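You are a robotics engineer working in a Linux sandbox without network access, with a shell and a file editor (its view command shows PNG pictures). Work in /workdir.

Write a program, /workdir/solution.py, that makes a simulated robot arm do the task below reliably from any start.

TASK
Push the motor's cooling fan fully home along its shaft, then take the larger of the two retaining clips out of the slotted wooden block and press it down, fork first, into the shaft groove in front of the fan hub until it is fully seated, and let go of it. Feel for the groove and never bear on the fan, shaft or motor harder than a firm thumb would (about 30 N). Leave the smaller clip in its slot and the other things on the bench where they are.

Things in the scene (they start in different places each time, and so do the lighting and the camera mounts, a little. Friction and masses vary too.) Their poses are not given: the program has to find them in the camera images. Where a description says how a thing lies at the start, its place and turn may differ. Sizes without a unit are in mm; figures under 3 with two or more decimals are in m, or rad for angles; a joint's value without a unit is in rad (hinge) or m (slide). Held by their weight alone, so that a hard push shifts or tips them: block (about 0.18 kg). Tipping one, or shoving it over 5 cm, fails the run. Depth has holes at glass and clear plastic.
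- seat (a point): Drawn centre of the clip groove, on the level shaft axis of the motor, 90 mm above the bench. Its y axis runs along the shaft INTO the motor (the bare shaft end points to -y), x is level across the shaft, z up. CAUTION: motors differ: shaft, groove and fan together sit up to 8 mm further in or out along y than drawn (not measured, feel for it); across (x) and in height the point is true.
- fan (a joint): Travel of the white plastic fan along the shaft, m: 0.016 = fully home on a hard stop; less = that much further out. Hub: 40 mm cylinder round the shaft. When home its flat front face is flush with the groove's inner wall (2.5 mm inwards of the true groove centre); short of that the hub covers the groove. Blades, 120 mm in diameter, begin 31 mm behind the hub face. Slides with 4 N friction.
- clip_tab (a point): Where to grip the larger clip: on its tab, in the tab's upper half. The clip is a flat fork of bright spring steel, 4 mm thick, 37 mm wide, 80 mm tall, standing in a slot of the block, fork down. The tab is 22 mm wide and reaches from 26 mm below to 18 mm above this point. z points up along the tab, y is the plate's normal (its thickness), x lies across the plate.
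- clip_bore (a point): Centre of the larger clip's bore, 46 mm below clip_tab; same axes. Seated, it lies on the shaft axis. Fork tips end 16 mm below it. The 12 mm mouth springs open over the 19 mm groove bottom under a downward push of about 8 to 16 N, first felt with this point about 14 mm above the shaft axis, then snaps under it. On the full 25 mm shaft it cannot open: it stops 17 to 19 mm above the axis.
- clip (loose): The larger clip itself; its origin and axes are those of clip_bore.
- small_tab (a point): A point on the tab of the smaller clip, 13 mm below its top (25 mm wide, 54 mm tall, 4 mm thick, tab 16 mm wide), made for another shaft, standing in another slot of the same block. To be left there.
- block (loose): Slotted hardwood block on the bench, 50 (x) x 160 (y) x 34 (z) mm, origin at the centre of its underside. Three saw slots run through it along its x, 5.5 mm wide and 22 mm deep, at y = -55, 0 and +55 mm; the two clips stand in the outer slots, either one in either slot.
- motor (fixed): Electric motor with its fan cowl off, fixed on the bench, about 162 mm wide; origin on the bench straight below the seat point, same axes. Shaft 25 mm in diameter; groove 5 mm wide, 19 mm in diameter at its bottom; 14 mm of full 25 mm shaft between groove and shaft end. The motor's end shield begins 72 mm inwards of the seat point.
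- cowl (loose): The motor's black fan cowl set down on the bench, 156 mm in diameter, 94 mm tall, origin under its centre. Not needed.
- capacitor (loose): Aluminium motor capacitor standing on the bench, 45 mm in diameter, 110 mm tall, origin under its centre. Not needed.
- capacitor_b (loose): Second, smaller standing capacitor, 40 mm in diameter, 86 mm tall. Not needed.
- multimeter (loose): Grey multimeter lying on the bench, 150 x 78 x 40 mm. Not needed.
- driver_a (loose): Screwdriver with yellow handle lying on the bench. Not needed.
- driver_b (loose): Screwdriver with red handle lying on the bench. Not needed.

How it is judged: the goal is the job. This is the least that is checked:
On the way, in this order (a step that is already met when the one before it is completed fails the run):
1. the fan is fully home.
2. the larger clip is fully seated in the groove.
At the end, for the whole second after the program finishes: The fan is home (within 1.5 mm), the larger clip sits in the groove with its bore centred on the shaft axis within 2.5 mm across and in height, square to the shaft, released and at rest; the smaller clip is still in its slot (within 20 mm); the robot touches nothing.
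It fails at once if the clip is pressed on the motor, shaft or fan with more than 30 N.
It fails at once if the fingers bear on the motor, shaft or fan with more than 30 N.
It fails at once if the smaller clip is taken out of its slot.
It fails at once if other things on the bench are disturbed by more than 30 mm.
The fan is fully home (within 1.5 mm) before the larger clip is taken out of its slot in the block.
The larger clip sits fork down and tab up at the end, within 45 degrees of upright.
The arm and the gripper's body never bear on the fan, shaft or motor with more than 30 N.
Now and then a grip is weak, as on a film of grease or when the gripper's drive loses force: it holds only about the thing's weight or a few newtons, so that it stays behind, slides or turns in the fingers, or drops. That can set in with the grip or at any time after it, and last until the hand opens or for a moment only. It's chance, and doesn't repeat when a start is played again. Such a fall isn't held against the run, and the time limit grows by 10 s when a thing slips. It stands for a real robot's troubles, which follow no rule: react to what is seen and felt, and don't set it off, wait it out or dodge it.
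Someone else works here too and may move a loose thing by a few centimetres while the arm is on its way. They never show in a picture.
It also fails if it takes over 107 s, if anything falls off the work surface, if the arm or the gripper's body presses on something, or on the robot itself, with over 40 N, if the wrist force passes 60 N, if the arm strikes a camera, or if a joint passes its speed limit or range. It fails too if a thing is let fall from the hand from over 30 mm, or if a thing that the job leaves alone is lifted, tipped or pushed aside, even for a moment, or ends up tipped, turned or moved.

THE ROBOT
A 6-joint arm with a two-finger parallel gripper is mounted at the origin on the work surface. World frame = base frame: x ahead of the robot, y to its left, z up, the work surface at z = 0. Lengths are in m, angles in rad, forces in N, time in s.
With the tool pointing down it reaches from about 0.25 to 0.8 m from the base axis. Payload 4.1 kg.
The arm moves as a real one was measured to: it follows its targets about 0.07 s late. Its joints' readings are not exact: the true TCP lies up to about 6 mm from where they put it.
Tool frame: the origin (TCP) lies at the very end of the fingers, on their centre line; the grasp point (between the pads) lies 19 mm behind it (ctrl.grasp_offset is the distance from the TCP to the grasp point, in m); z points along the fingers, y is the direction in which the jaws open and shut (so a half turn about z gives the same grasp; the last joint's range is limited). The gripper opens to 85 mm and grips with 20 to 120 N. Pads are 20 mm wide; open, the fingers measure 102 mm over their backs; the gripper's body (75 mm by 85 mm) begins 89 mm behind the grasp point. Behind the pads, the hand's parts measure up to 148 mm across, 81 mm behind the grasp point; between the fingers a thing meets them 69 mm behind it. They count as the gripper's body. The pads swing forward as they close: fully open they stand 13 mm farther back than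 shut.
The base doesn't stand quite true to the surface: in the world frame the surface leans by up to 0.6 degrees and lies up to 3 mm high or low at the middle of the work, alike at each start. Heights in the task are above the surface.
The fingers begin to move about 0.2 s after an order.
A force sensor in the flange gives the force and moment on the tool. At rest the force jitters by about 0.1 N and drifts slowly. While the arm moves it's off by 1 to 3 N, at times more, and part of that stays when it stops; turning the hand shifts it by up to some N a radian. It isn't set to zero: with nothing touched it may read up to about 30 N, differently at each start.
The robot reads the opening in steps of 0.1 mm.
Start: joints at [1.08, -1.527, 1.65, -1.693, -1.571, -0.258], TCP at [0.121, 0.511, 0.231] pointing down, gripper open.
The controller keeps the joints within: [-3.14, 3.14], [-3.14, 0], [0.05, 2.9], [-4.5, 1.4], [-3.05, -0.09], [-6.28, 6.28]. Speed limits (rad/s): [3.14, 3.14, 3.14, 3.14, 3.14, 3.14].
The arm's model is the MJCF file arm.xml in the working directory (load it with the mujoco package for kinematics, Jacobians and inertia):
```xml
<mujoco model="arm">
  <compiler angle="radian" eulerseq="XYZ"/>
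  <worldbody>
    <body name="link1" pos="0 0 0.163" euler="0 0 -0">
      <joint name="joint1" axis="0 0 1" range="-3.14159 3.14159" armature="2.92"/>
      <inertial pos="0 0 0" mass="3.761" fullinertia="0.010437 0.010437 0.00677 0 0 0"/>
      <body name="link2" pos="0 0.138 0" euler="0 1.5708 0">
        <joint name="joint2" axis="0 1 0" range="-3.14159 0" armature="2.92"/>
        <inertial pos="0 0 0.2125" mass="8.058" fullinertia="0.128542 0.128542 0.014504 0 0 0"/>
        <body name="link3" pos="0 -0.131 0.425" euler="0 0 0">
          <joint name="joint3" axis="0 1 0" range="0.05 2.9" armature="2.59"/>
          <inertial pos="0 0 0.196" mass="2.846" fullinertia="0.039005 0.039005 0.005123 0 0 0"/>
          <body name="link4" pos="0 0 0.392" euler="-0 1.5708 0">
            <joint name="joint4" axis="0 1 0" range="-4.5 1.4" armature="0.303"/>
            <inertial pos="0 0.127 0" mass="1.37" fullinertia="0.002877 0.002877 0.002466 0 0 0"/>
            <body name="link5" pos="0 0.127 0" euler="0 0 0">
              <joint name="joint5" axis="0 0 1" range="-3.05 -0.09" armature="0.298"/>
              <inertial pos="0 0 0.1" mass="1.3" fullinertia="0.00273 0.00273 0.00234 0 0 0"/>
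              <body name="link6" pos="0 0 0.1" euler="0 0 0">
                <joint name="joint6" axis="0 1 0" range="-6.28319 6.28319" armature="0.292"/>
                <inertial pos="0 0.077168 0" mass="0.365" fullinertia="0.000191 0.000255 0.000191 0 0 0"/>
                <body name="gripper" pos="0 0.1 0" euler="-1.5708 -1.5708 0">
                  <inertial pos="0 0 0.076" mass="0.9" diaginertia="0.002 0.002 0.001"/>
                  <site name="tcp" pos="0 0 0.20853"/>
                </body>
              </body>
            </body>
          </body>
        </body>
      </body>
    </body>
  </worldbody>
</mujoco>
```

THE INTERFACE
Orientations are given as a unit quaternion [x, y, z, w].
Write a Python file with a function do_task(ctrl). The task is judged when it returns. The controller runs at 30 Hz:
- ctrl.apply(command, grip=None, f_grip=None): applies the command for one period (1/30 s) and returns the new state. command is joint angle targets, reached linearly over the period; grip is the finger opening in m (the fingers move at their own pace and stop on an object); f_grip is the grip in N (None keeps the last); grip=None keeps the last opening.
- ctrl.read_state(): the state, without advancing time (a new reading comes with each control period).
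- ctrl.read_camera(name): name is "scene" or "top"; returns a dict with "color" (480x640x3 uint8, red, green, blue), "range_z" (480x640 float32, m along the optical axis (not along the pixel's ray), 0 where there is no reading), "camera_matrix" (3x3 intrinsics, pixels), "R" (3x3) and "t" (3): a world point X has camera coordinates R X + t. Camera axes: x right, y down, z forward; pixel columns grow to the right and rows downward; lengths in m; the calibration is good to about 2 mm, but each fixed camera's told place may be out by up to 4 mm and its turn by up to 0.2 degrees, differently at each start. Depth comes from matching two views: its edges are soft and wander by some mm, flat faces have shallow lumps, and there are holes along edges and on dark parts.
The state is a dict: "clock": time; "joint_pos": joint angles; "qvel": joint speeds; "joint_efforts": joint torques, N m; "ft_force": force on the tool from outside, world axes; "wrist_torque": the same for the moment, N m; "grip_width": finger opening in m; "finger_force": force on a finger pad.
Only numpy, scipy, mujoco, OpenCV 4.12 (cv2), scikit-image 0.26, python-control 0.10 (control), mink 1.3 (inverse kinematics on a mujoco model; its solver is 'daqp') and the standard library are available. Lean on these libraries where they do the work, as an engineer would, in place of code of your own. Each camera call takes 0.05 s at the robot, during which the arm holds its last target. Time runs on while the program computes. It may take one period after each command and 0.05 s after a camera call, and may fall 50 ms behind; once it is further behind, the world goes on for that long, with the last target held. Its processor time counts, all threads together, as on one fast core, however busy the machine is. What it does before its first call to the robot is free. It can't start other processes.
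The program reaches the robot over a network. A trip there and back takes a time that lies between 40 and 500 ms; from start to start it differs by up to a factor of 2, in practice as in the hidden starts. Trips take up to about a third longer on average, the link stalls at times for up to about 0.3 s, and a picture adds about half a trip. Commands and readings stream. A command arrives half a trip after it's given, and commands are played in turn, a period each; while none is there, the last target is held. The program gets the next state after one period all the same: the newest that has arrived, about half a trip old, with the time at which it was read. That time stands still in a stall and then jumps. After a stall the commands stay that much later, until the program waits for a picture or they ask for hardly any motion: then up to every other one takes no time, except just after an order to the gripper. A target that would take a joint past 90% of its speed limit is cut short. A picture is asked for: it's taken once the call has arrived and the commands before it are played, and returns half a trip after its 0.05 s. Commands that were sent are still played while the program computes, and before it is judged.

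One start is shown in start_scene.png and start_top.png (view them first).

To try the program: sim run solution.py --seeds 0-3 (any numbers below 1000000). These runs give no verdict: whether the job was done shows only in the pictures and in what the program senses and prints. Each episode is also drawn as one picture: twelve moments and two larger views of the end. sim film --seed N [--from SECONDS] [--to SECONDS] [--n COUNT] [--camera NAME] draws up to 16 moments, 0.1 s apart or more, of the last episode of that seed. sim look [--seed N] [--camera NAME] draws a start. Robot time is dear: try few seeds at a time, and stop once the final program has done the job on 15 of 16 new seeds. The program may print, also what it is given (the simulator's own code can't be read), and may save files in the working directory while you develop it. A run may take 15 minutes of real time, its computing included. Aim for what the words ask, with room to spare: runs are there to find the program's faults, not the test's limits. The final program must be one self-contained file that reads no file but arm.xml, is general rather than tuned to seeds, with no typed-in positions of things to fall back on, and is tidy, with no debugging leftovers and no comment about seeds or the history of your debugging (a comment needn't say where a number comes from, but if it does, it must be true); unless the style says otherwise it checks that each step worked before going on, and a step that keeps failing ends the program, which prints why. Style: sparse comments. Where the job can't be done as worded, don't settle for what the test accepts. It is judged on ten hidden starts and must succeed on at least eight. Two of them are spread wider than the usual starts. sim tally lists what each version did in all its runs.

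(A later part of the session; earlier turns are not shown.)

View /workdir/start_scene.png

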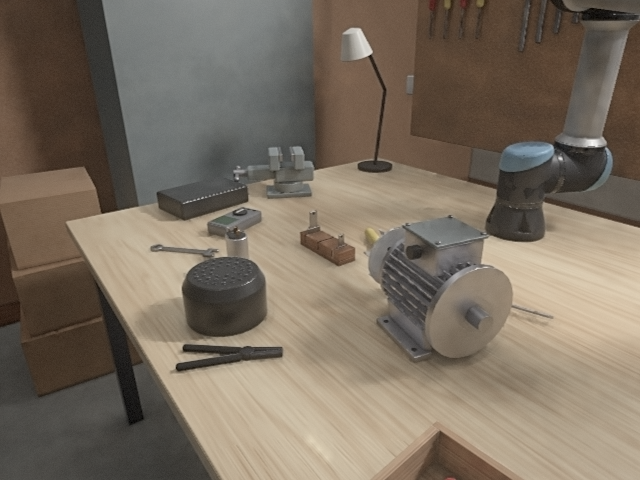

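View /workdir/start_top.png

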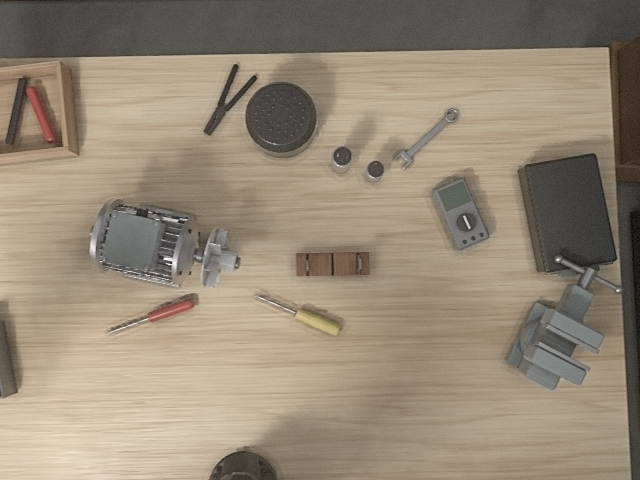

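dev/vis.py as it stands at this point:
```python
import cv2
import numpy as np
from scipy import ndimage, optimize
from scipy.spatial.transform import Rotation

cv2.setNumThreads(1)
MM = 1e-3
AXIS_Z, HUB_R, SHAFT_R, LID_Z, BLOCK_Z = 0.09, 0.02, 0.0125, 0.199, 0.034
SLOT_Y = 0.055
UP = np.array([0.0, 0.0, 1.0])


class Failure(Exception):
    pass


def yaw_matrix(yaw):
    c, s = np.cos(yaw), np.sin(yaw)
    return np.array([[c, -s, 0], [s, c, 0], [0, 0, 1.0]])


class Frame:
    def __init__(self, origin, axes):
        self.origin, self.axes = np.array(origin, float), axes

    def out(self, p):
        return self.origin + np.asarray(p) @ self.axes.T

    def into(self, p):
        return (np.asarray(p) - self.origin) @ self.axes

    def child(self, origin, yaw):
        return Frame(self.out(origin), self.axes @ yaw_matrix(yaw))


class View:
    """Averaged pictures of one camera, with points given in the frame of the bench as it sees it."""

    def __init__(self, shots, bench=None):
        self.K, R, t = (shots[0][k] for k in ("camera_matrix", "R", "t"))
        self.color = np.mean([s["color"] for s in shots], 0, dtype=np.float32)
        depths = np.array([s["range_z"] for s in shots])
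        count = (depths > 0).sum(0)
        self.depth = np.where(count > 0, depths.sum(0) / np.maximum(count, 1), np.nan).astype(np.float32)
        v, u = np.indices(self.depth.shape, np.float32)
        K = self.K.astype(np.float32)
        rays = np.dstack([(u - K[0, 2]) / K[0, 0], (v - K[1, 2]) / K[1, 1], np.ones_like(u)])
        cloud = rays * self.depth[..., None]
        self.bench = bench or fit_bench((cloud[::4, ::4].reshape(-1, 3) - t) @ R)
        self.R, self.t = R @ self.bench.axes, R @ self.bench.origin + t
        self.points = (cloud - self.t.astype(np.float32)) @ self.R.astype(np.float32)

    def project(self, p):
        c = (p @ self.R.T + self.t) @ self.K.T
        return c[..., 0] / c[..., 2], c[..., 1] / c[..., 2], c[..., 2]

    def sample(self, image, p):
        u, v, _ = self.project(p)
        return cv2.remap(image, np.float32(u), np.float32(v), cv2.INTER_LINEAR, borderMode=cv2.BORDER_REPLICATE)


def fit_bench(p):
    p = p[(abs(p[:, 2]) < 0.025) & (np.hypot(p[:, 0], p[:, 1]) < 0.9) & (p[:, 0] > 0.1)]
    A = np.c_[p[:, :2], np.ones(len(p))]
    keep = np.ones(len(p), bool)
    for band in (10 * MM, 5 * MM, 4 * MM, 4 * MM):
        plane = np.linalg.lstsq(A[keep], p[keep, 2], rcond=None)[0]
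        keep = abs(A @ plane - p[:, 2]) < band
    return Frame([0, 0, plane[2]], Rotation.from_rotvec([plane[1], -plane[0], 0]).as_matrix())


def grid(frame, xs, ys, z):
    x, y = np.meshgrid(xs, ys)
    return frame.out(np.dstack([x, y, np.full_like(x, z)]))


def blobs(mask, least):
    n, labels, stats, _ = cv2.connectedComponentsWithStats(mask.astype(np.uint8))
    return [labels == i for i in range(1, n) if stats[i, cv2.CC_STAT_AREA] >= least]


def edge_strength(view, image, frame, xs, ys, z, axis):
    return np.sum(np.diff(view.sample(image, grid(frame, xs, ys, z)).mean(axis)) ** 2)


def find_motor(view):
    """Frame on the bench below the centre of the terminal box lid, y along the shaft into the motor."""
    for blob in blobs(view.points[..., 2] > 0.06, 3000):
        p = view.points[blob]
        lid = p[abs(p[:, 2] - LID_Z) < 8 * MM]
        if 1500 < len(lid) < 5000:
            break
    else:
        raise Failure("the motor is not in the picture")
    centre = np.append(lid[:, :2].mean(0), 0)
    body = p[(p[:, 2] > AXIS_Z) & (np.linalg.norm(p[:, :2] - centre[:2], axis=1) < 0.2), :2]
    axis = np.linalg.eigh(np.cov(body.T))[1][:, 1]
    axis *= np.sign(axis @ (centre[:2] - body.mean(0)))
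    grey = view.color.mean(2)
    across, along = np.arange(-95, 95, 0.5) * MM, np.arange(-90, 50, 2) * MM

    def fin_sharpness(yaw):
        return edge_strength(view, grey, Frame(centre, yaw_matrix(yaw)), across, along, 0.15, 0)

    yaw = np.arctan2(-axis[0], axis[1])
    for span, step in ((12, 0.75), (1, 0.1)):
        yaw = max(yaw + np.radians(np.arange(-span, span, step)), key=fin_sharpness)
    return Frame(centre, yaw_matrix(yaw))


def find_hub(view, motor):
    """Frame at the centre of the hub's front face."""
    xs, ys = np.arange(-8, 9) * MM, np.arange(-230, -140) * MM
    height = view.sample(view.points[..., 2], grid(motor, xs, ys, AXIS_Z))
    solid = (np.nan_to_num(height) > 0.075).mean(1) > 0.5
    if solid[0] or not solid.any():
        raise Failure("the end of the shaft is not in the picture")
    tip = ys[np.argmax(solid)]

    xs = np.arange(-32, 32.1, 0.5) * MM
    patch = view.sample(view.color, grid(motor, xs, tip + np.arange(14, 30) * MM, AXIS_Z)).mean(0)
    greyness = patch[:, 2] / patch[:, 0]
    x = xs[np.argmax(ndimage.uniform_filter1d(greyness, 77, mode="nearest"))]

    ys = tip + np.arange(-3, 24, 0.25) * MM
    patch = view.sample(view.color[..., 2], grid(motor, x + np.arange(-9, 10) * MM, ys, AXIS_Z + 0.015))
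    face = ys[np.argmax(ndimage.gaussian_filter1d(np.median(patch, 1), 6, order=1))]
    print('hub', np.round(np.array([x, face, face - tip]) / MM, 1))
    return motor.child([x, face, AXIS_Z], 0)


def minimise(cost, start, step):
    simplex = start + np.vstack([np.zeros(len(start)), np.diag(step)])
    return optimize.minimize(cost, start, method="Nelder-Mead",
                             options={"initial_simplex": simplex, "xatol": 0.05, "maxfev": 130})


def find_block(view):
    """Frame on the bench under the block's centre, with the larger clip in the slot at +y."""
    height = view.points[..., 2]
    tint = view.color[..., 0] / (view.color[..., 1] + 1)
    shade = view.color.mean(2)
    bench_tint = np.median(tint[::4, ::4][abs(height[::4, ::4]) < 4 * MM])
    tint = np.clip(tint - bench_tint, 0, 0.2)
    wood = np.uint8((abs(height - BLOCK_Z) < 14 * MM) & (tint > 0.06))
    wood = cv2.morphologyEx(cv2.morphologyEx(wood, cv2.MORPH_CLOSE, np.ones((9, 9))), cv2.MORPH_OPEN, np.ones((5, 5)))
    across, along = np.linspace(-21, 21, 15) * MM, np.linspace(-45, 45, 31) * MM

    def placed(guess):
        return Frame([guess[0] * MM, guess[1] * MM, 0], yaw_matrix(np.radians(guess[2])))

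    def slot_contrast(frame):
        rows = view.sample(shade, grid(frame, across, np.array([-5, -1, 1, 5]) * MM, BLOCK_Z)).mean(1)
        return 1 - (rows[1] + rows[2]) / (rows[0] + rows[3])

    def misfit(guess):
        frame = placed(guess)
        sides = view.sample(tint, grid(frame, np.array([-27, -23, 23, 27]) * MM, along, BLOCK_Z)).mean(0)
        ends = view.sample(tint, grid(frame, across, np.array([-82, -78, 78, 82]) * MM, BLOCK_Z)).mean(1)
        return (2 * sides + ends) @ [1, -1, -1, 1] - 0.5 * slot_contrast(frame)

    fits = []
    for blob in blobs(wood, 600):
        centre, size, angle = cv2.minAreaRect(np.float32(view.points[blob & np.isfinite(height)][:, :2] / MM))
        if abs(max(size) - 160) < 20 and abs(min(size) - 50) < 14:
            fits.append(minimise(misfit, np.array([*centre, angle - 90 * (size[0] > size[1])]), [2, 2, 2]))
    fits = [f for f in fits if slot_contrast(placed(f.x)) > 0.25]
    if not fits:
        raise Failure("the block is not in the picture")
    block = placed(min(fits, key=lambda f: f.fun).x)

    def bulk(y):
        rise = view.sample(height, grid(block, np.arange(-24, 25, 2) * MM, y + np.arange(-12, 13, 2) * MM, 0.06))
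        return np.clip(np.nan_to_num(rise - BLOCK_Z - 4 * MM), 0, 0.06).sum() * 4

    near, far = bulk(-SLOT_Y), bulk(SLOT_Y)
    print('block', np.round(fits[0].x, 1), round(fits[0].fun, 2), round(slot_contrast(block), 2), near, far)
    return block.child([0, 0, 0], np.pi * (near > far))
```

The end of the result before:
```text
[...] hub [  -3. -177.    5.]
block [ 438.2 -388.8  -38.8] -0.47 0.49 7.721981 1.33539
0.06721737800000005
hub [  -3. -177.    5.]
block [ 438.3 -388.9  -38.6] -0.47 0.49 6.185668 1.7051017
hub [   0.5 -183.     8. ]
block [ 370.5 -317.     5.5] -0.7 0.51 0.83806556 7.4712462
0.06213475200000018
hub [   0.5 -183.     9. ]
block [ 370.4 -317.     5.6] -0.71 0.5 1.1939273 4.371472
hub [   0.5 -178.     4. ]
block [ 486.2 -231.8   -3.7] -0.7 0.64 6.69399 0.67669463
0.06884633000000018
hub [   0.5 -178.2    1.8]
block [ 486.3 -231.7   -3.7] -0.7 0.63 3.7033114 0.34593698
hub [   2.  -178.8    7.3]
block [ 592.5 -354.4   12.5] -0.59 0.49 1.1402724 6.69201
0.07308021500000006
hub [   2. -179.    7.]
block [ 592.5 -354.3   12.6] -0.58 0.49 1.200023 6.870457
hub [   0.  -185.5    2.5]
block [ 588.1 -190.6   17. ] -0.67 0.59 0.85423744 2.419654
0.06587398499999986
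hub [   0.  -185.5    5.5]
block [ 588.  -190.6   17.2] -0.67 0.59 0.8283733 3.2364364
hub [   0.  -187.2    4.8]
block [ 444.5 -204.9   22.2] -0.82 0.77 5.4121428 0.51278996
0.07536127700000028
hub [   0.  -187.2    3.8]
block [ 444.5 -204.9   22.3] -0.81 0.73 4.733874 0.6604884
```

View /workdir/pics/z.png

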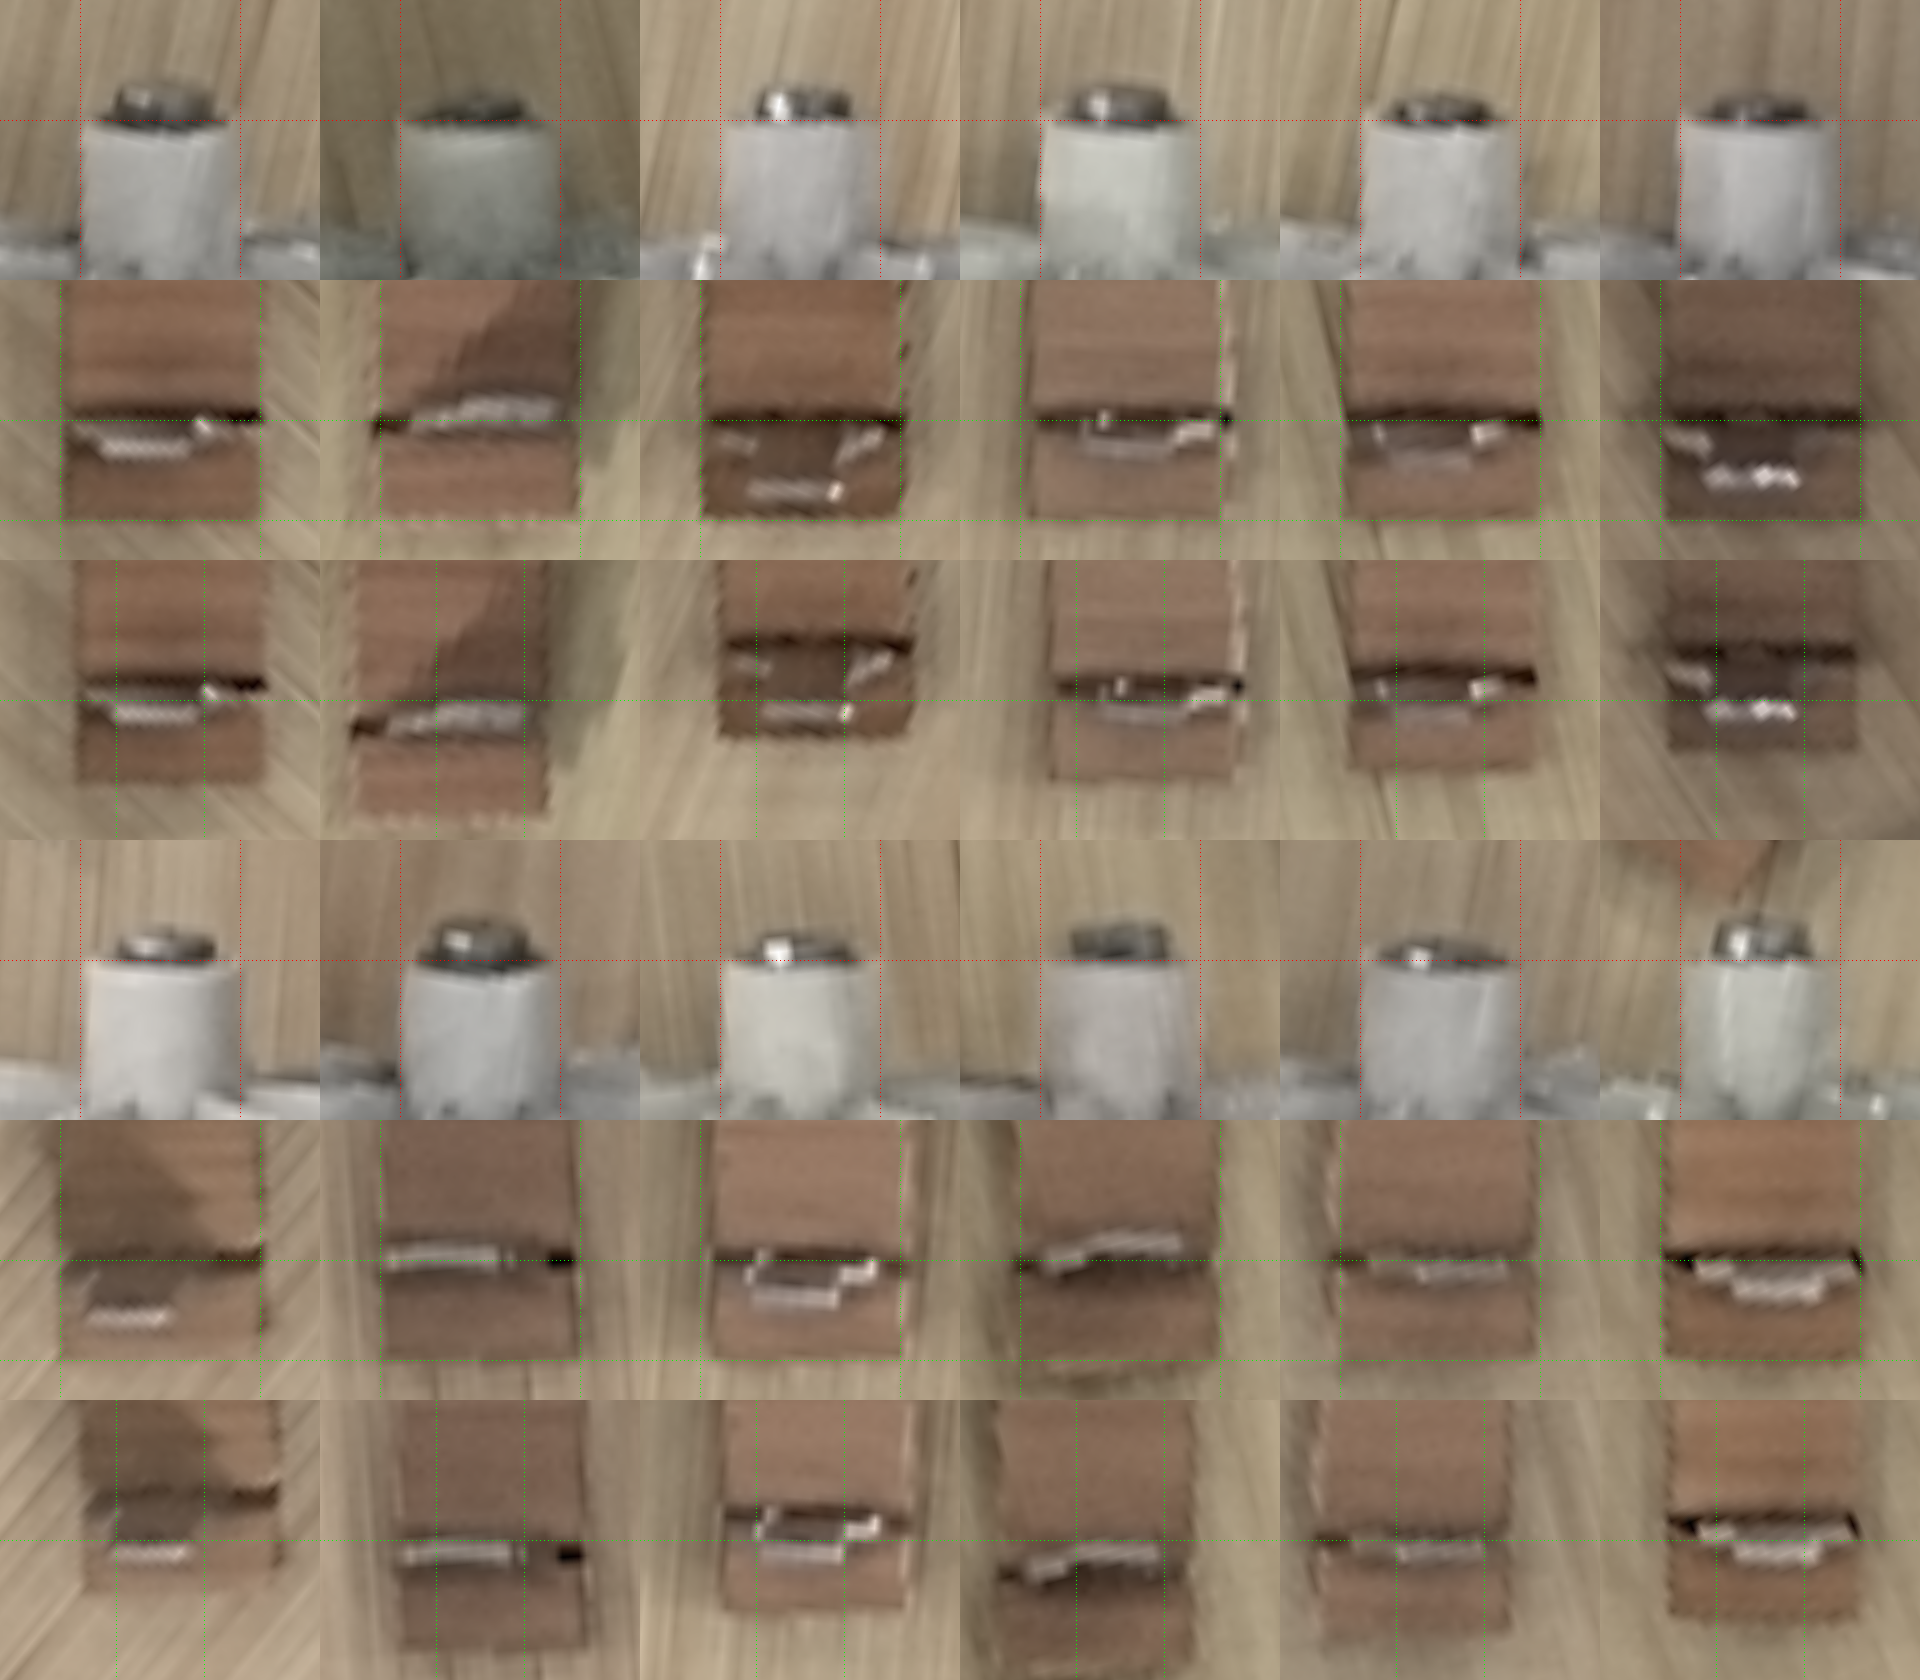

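```bash
cd /workdir; cat >> dev/vis.py <<'E'


def find_tab(view, block):
    """Place of the top edge of the larger clip in the block's frame."""
    step = 0.5 * MM
    xs, ys = np.arange(-22 * MM, 22.1 * MM, step), SLOT_Y + np.arange(-12 * MM, 12.1 * MM, step)
    patch = view.sample(view.color, grid(block, xs, ys, CLIP_TOP_Z))
    steel = patch[..., 2] - 0.55 * patch[..., 0]
    steel = np.minimum(steel, np.percentile(steel, 96))
    score = 2 * cv2.blur(steel, (44, 7)) - cv2.blur(steel, (56, 17))
    row, column = np.unravel_index(np.argmax(score[12:-12, 26:-26]), score[12:-12, 26:-26].shape)
    return np.array([xs[column + 26], ys[row + 12]])
E
sed -i 's/^SLOT_Y = 0.055/SLOT_Y, CLIP_TOP_Z = 0.055, 0.092/' dev/vis.py
cat > dev/arm.py <<'E'
import mink, mujoco
DT = 1 / 30


def hand(frame, yaw=0.0):
    """Tool axes pointing down in a frame, the jaws along its y axis turned by yaw."""
    return frame.axes @ yaw_matrix(yaw) @ np.diag([-1.0, 1, -1])


class Arm:
    def __init__(self, ctrl):
        model = mujoco.MjModel.from_xml_path("arm.xml")
        self.ctrl = ctrl
        self.goal, self.seen = mink.Configuration(model), mink.Configuration(model)
        self.task = mink.FrameTask("tcp", "site", position_cost=1.0, orientation_cost=1.0)
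        self.log=[]; self.tag=''
        self.take(ctrl.read_state())
        self.goal.update(self.state["joint_pos"])
        self.pos, self.rot = self.at.copy(), self.seen.data.site_xmat[0].reshape(3, 3).copy()

    def take(self, state):
        self.state = state
        self.seen.update(state["joint_pos"])
        self.at = self.seen.data.site_xpos[0].copy()

    def step(self, pos=None, rot=None, grip=None, f_grip=None):
        if pos is not None:
            self.pos = np.array(pos)
        if rot is not None:
            self.rot = rot
        self.task.set_target(mink.SE3.from_rotation_and_translation(mink.SO3.from_matrix(self.rot), self.pos))
        for _ in range(2):
            self.goal.integrate_inplace(mink.solve_ik(self.goal, [self.task], 1.0, "daqp", damping=1e-9), 1.0)
        self.take(self.ctrl.apply(self.goal.q, grip=grip, f_grip=f_grip))
        s=self.state
        self.log.append((self.tag,np.r_[s['clock'],self.pos,self.at,s['ft_force'],s['wrist_torque'],s['grip_width'],s['finger_force'],s['qvel'],s['joint_efforts']]))

    def wait(self, seconds, **grip):
        for _ in range(round(seconds / DT)):
            self.step(**grip); grip={}

    def move(self, pos, rot=None, speed=0.35):
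        start, turn = self.pos, Rotation.from_matrix((self.rot if rot is None else rot) @ self.rot.T).as_rotvec()
        first = self.rot
        length = np.linalg.norm(pos - start)
        n = int(max(length / speed, np.linalg.norm(turn) / 1.2, np.sqrt(length / 0.25), 0.15) / DT) + 1
        for u in np.arange(1, n + 1) / n:
            s = u ** 3 * (10 - 15 * u + 6 * u * u)
            self.step(start + s * (pos - start), Rotation.from_rotvec(s * turn).as_matrix() @ first)
E
cat > dev/e1_main.py <<'E'
import pickle,os
def do_task(ctrl):
    a=Arm(ctrl)
    v=View([ctrl.read_camera('top') for _ in range(2)])
    hub=find_hub(v,find_motor(v))
    H=Frame(v.bench.out(hub.origin),v.bench.axes@hub.axes)
    def creep(d,dist,speed,thr):
        a.wait(1.0); f0=a.state['ft_force'].copy(); p0=a.pos; d=H.axes@d
        for s in np.arange(0,dist,speed*DT):
            a.step(p0+s*d)
            if -(a.state['ft_force']-f0)@d>thr: break
        c=H.into(a.at); a.wait(1.0)
        print(a.tag,np.round(c*1e3,2),np.round(H.into(a.at)*1e3,2),np.round(H.into(a.pos)*1e3,2),np.round((a.state['ft_force']-f0)@H.axes,1))
        return c
    R=hand(H,np.pi/2)
    if np.trace(R@a.rot.T)<np.trace(hand(H,-np.pi/2)@a.rot.T): R=hand(H,-np.pi/2)
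    print(np.round(a.rot,2),np.round(R,2))
    a.step(grip=0.0,f_grip=40)
    a.move(a.pos+[0,0,.08])
    a.move(H.out([0,0,.2]),R); a.move(H.out([0,0.006,.031]))
    a.tag='z'; c=creep([0,0,-1],.025,.0015,6)
    z=c[2]-.02
    a.tag=''; a.move(H.out([0,.006,z+.03])); a.wait(1,grip=.06); a.move(H.out([0,.006,z-.012]))
    a.tag='x+'; c1=creep([1,0,0],.025,.002,6)
    a.tag='';a.move(a.pos-H.axes@[.012,0,0])
    a.tag='x-'; c2=creep([-1,0,0],.025,.002,6)
    x=(c1[0]+c2[0])/2
    a.tag='';a.move(H.out([x,.006,z-.012]));a.move(H.out([x,.006,z+.03]));a.move(H.out([x,-.022,z+.03]));a.wait(1,grip=0);a.move(H.out([x,-.022,z+.0145]))
    a.tag='y'; c=creep([0,1,0],.04,.002,10)
    a.tag='';a.move(a.pos-H.axes@[0,.01,0]);a.move(a.pos+[0,0,.1]);a.wait(.5)
    pickle.dump((a.log,H.origin,H.axes),open('/workdir/data/log.pkl','wb'))
E
cat dev/vis.py dev/arm.py dev/e1_main.py > dev/e1.py; sim run dev/e1.py --seeds 0-0
cat > dev/plot.py <<'E'
import pickle,numpy as np,sys,cv2
def plot(series,W=1800,Hh=260,tags=None):
    out=[]
    for name,t,Y in series:
        im=np.full((Hh,W,3),255,'u1'); Y=np.atleast_2d(Y.T).T; lo,hi=Y.min(),Y.max(); hi+=1e-6
        X=((t-t[0])/(t[-1]-t[0])*(W-70)+60).astype(int)
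        for v in np.linspace(lo,hi,7):
            y=int(Hh-20-(v-lo)/(hi-lo)*(Hh-40)); cv2.line(im,(60,y),(W,y),(225,225,225)); cv2.putText(im,'%.1f'%v,(0,y+4),0,.45,(0,0,0))
        for s in np.arange(np.ceil(t[0]),t[-1],1 if t[-1]-t[0]<40 else 2):
            x=int((s-t[0])/(t[-1]-t[0])*(W-70)+60); cv2.line(im,(x,20),(x,Hh-20),(225,225,225)); cv2.putText(im,'%d'%s,(x-6,Hh-4),0,.4,(0,0,0))
        for k in range(Y.shape[1]):
            cv2.polylines(im,[np.c_[X,(Hh-20-(Y[:,k]-lo)/(hi-lo)*(Hh-40)).astype(int)].astype(np.int32)],False,[(0,0,255),(0,160,0),(255,0,0)][k%3],1,cv2.LINE_AA)
        cv2.putText(im,name,(70,14),0,.5,(0,0,0)); out.append(im)
    cv2.imwrite('pics/plot.png',np.vstack(out))
if __name__=='__main__':
    log,o,A=pickle.load(open(sys.argv[1],'rb'))[:3]
    L=np.array([l[1] for l in log])
    if len(sys.argv)>2: L=L[(L[:,0]>float(sys.argv[2]))&(L[:,0]<float(sys.argv[3]))]
    t=L[:,0]; P=(L[:,4:7]-o)@A*1e3
    plot([('pos',t,np.clip(P,-30,70) if len(sys.argv)<=2 else P-np.median(P,0)),('cmd-pos',t,np.clip((L[:,1:4]-L[:,4:7])@A*1e3,-3,3)),('F',t,(L[:,7:10]-L[0,7:10])@A),('M',t,(L[:,10:13]-L[0,10:13])@A),('grip',t,np.c_[L[:,13]*1e3,L[:,14]])])
E
python dev/plot.py data/log.pkl
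```

View /workdir/pics/plot.png

```text
seed 0: ran (45.26 s)
  peaks (forces smoothed over 0.04 s; joint_speed as a share of its limit): {'wrist_N': 15.03, 'joint_speed': 0.48}
  printed:
    hub [   0.  -175.2    7.8]
    [[ 0.23  0.97 -0.  ]
     [ 0.97 -0.23 -0.  ]
     [-0.   -0.   -1.  ]] [[ 0.24  0.97  0.  ]
     [ 0.97 -0.24  0.01]
     [ 0.01 -0.   -1.  ]]
    z [ 0.1   6.   24.61] [ 0.2   6.01 24.5 ] [-0.    6.   23.75] [-3.9 -0.6 12.1]
    x+ [ 6.77  6.01 -7.47] [ 7.02  6.03 -7.54] [ 7.93  6.   -7.39] [-11.3  -1.1   6.7]
    x- [-13.97   5.98  -7.33] [-14.32   6.    -7.31] [-15.13   6.    -7.39] [11.5  1.  -7.4]
    y [-3.61 -0.58 19.1 ] [-3.58 -0.42 19.11] [-3.6   1.27 19.11] [ -3.2 -14.    3.5]
seed 0 drawn, picture: /workdir/pics/film_14_0.png
1 run
```

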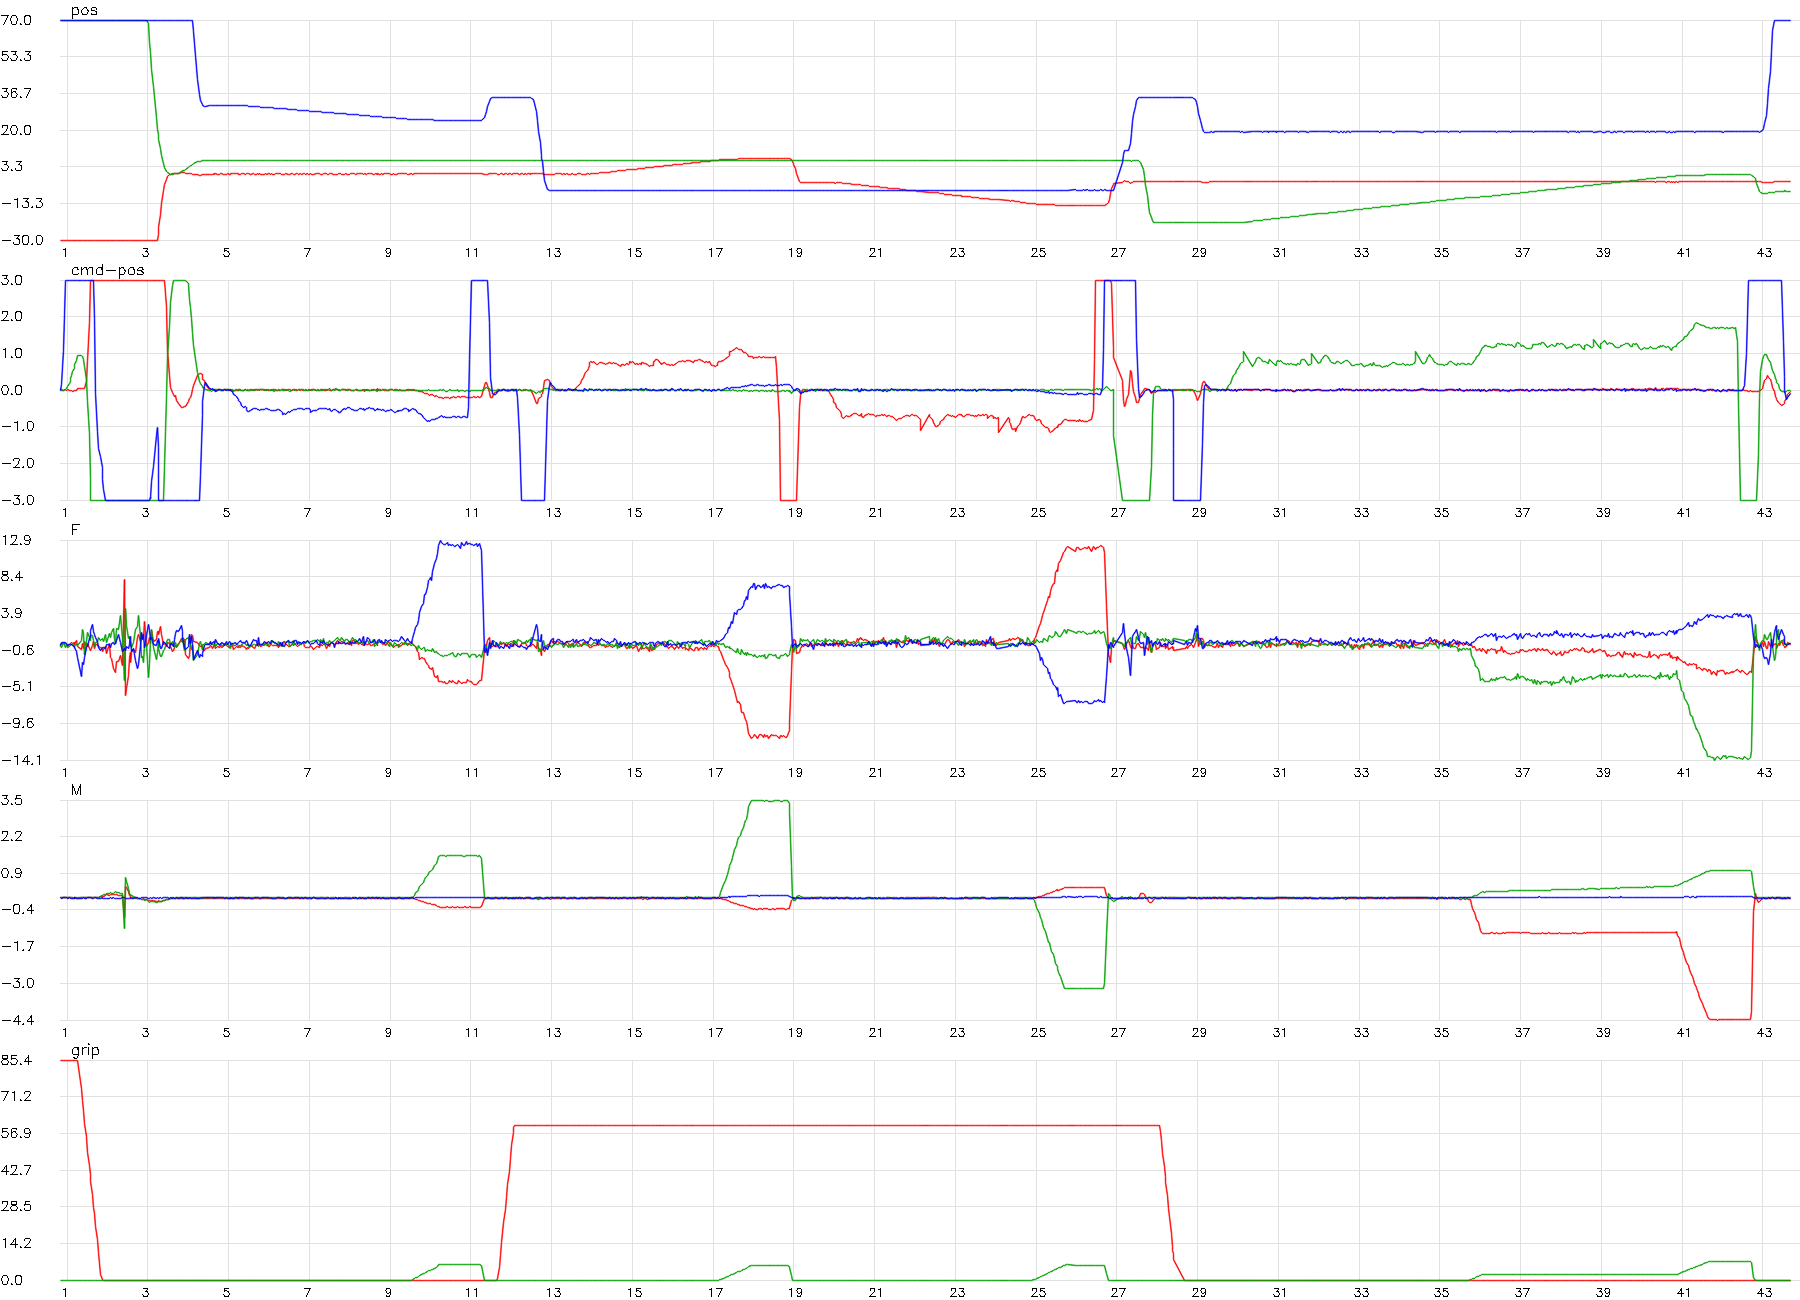

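View /workdir/pics/film_14_0.png

```bash
cd /workdir; sim film --seed 0 --from 40 --to 41 --n 1 --camera foo; python - <<'E'
import pickle,numpy as np
np.set_printoptions(precision=3,suppress=True,linewidth=200)
log,o,A=pickle.load(open('data/log.pkl','rb'))
L=np.array([l[1] for l in log])
for t in (8,10.7,18.4,26.2,33,38,42.2):
    k=abs(L[:,0]-t)<.3
    print(t,((L[k,7:10]-L[0,7:10])@A).mean(0),((L[k,10:13]-L[0,10:13])@A).mean(0),L[k,7:13].std(0),L[k,14].mean(),L[k,14].std())
print(np.diff(L[:120,0]))
E
```

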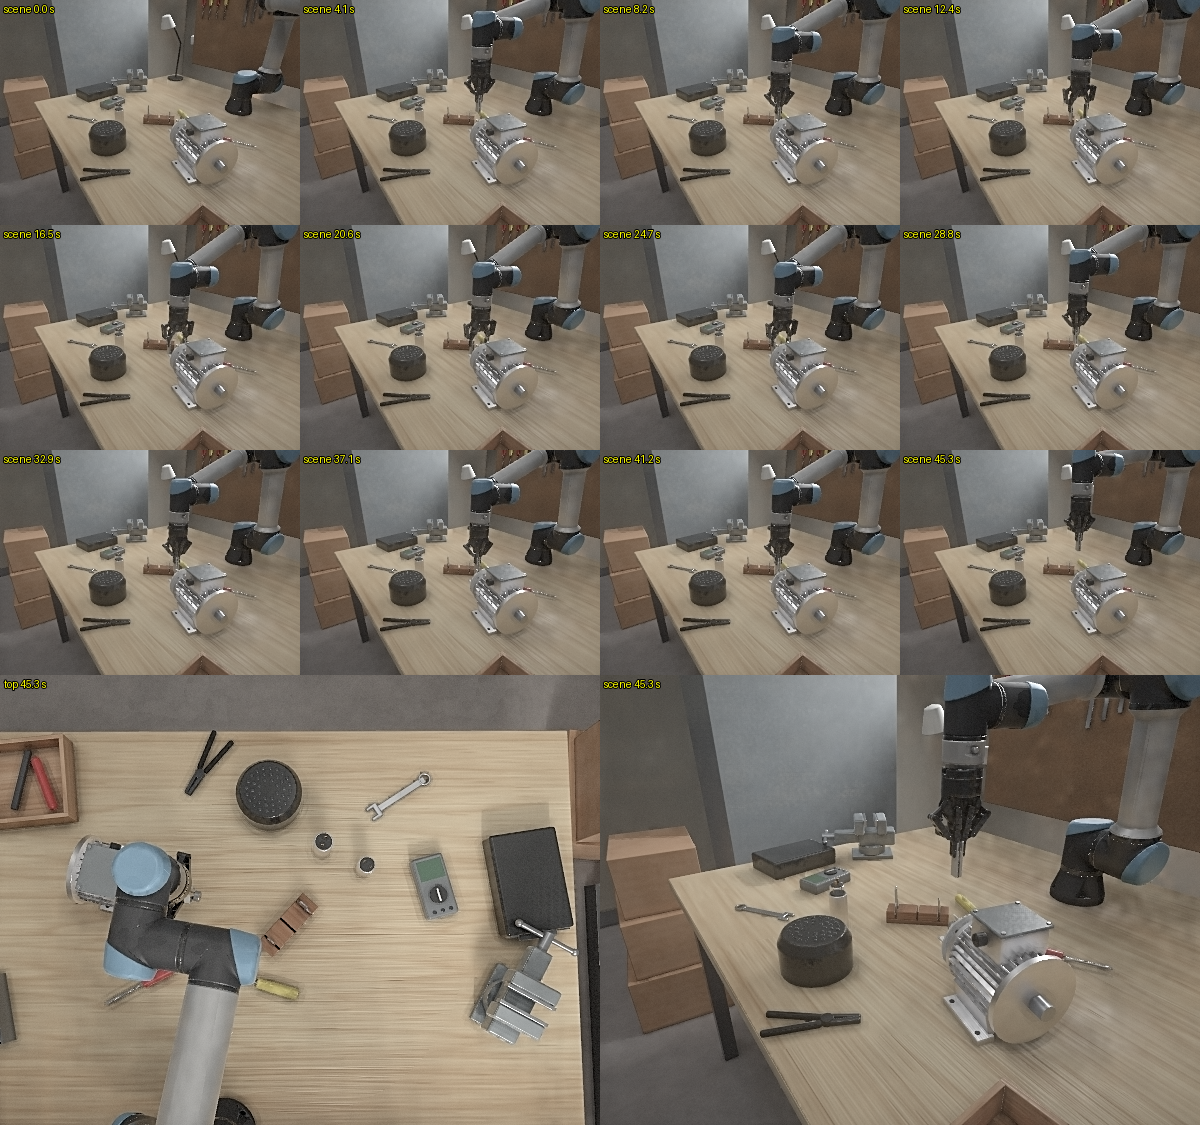

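```text
8 [0.295 0.575 0.327] [-0.008  0.    -0.006] [0.173 0.191 0.173 0.006 0.006 0.005] 0.0 0.0
10.7 [-4.548 -1.159 12.355] [-0.33   1.498  0.014] [0.157 0.147 0.191 0.006 0.004 0.005] 5.833867395607133 0.0010421704127004338
18.4 [-11.209  -1.311   7.236] [-0.392  3.456  0.076] [0.194 0.159 0.163 0.007 0.007 0.005] 5.456298256621642 0.0004784637014696105
26.2 [11.875  1.559 -6.976] [ 0.382 -3.226  0.035] [0.167 0.126 0.11  0.005 0.006 0.004] 5.798568315804005 0.00017084858362374368
33 [-0.101 -0.056  0.594] [-0.027  0.016  0.001] [0.247 0.197 0.194 0.006 0.007 0.005] 0.0 0.0
38 [-0.91  -4.48   1.313] [-1.258  0.29   0.027] [0.224 0.265 0.211 0.006 0.007 0.004] 2.0119156324117764 0.0029746747123959344
42.2 [ -3.276 -13.816   3.591] [-4.335  0.98   0.048] [0.136 0.16  0.197 0.006 0.005 0.004] 7.132332196342759 0.000758492131477005
[0.033 0.058 0.033 0.033 0.033 0.033 0.033 0.    0.025 0.033 0.033 0.017 0.033 0.033 0.092 0.033 0.025 0.033 0.033 0.042 0.033 0.025 0.017 0.033 0.033 0.017 0.033 0.033 0.033 0.058 0.033 0.008 0.033
 0.033 0.033 0.075 0.025 0.    0.033 0.033 0.033 0.025 0.033 0.033 0.067 0.033 0.05  0.033 0.033 0.033 0.033 0.017 0.008 0.033 0.033 0.058 0.033 0.033 0.05  0.033 0.017 0.025 0.033 0.033 0.058 0.033
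 0.017 0.    0.033 0.033 0.075 0.033 0.017 0.017 0.033 0.033 0.05  0.033 0.042 0.033 0.033 0.033 0.033 0.033 0.025 0.    0.025 0.033 0.033 0.092 0.017 0.008 0.033 0.033 0.067 0.033 0.017 0.    0.025
 0.033 0.033 0.092 0.05  0.033 0.033 0.    0.017 0.033 0.033 0.083 0.033 0.025 0.033 0.033 0.008 0.033 0.033 0.05  0.033]
refused: cameras: scene, top
```

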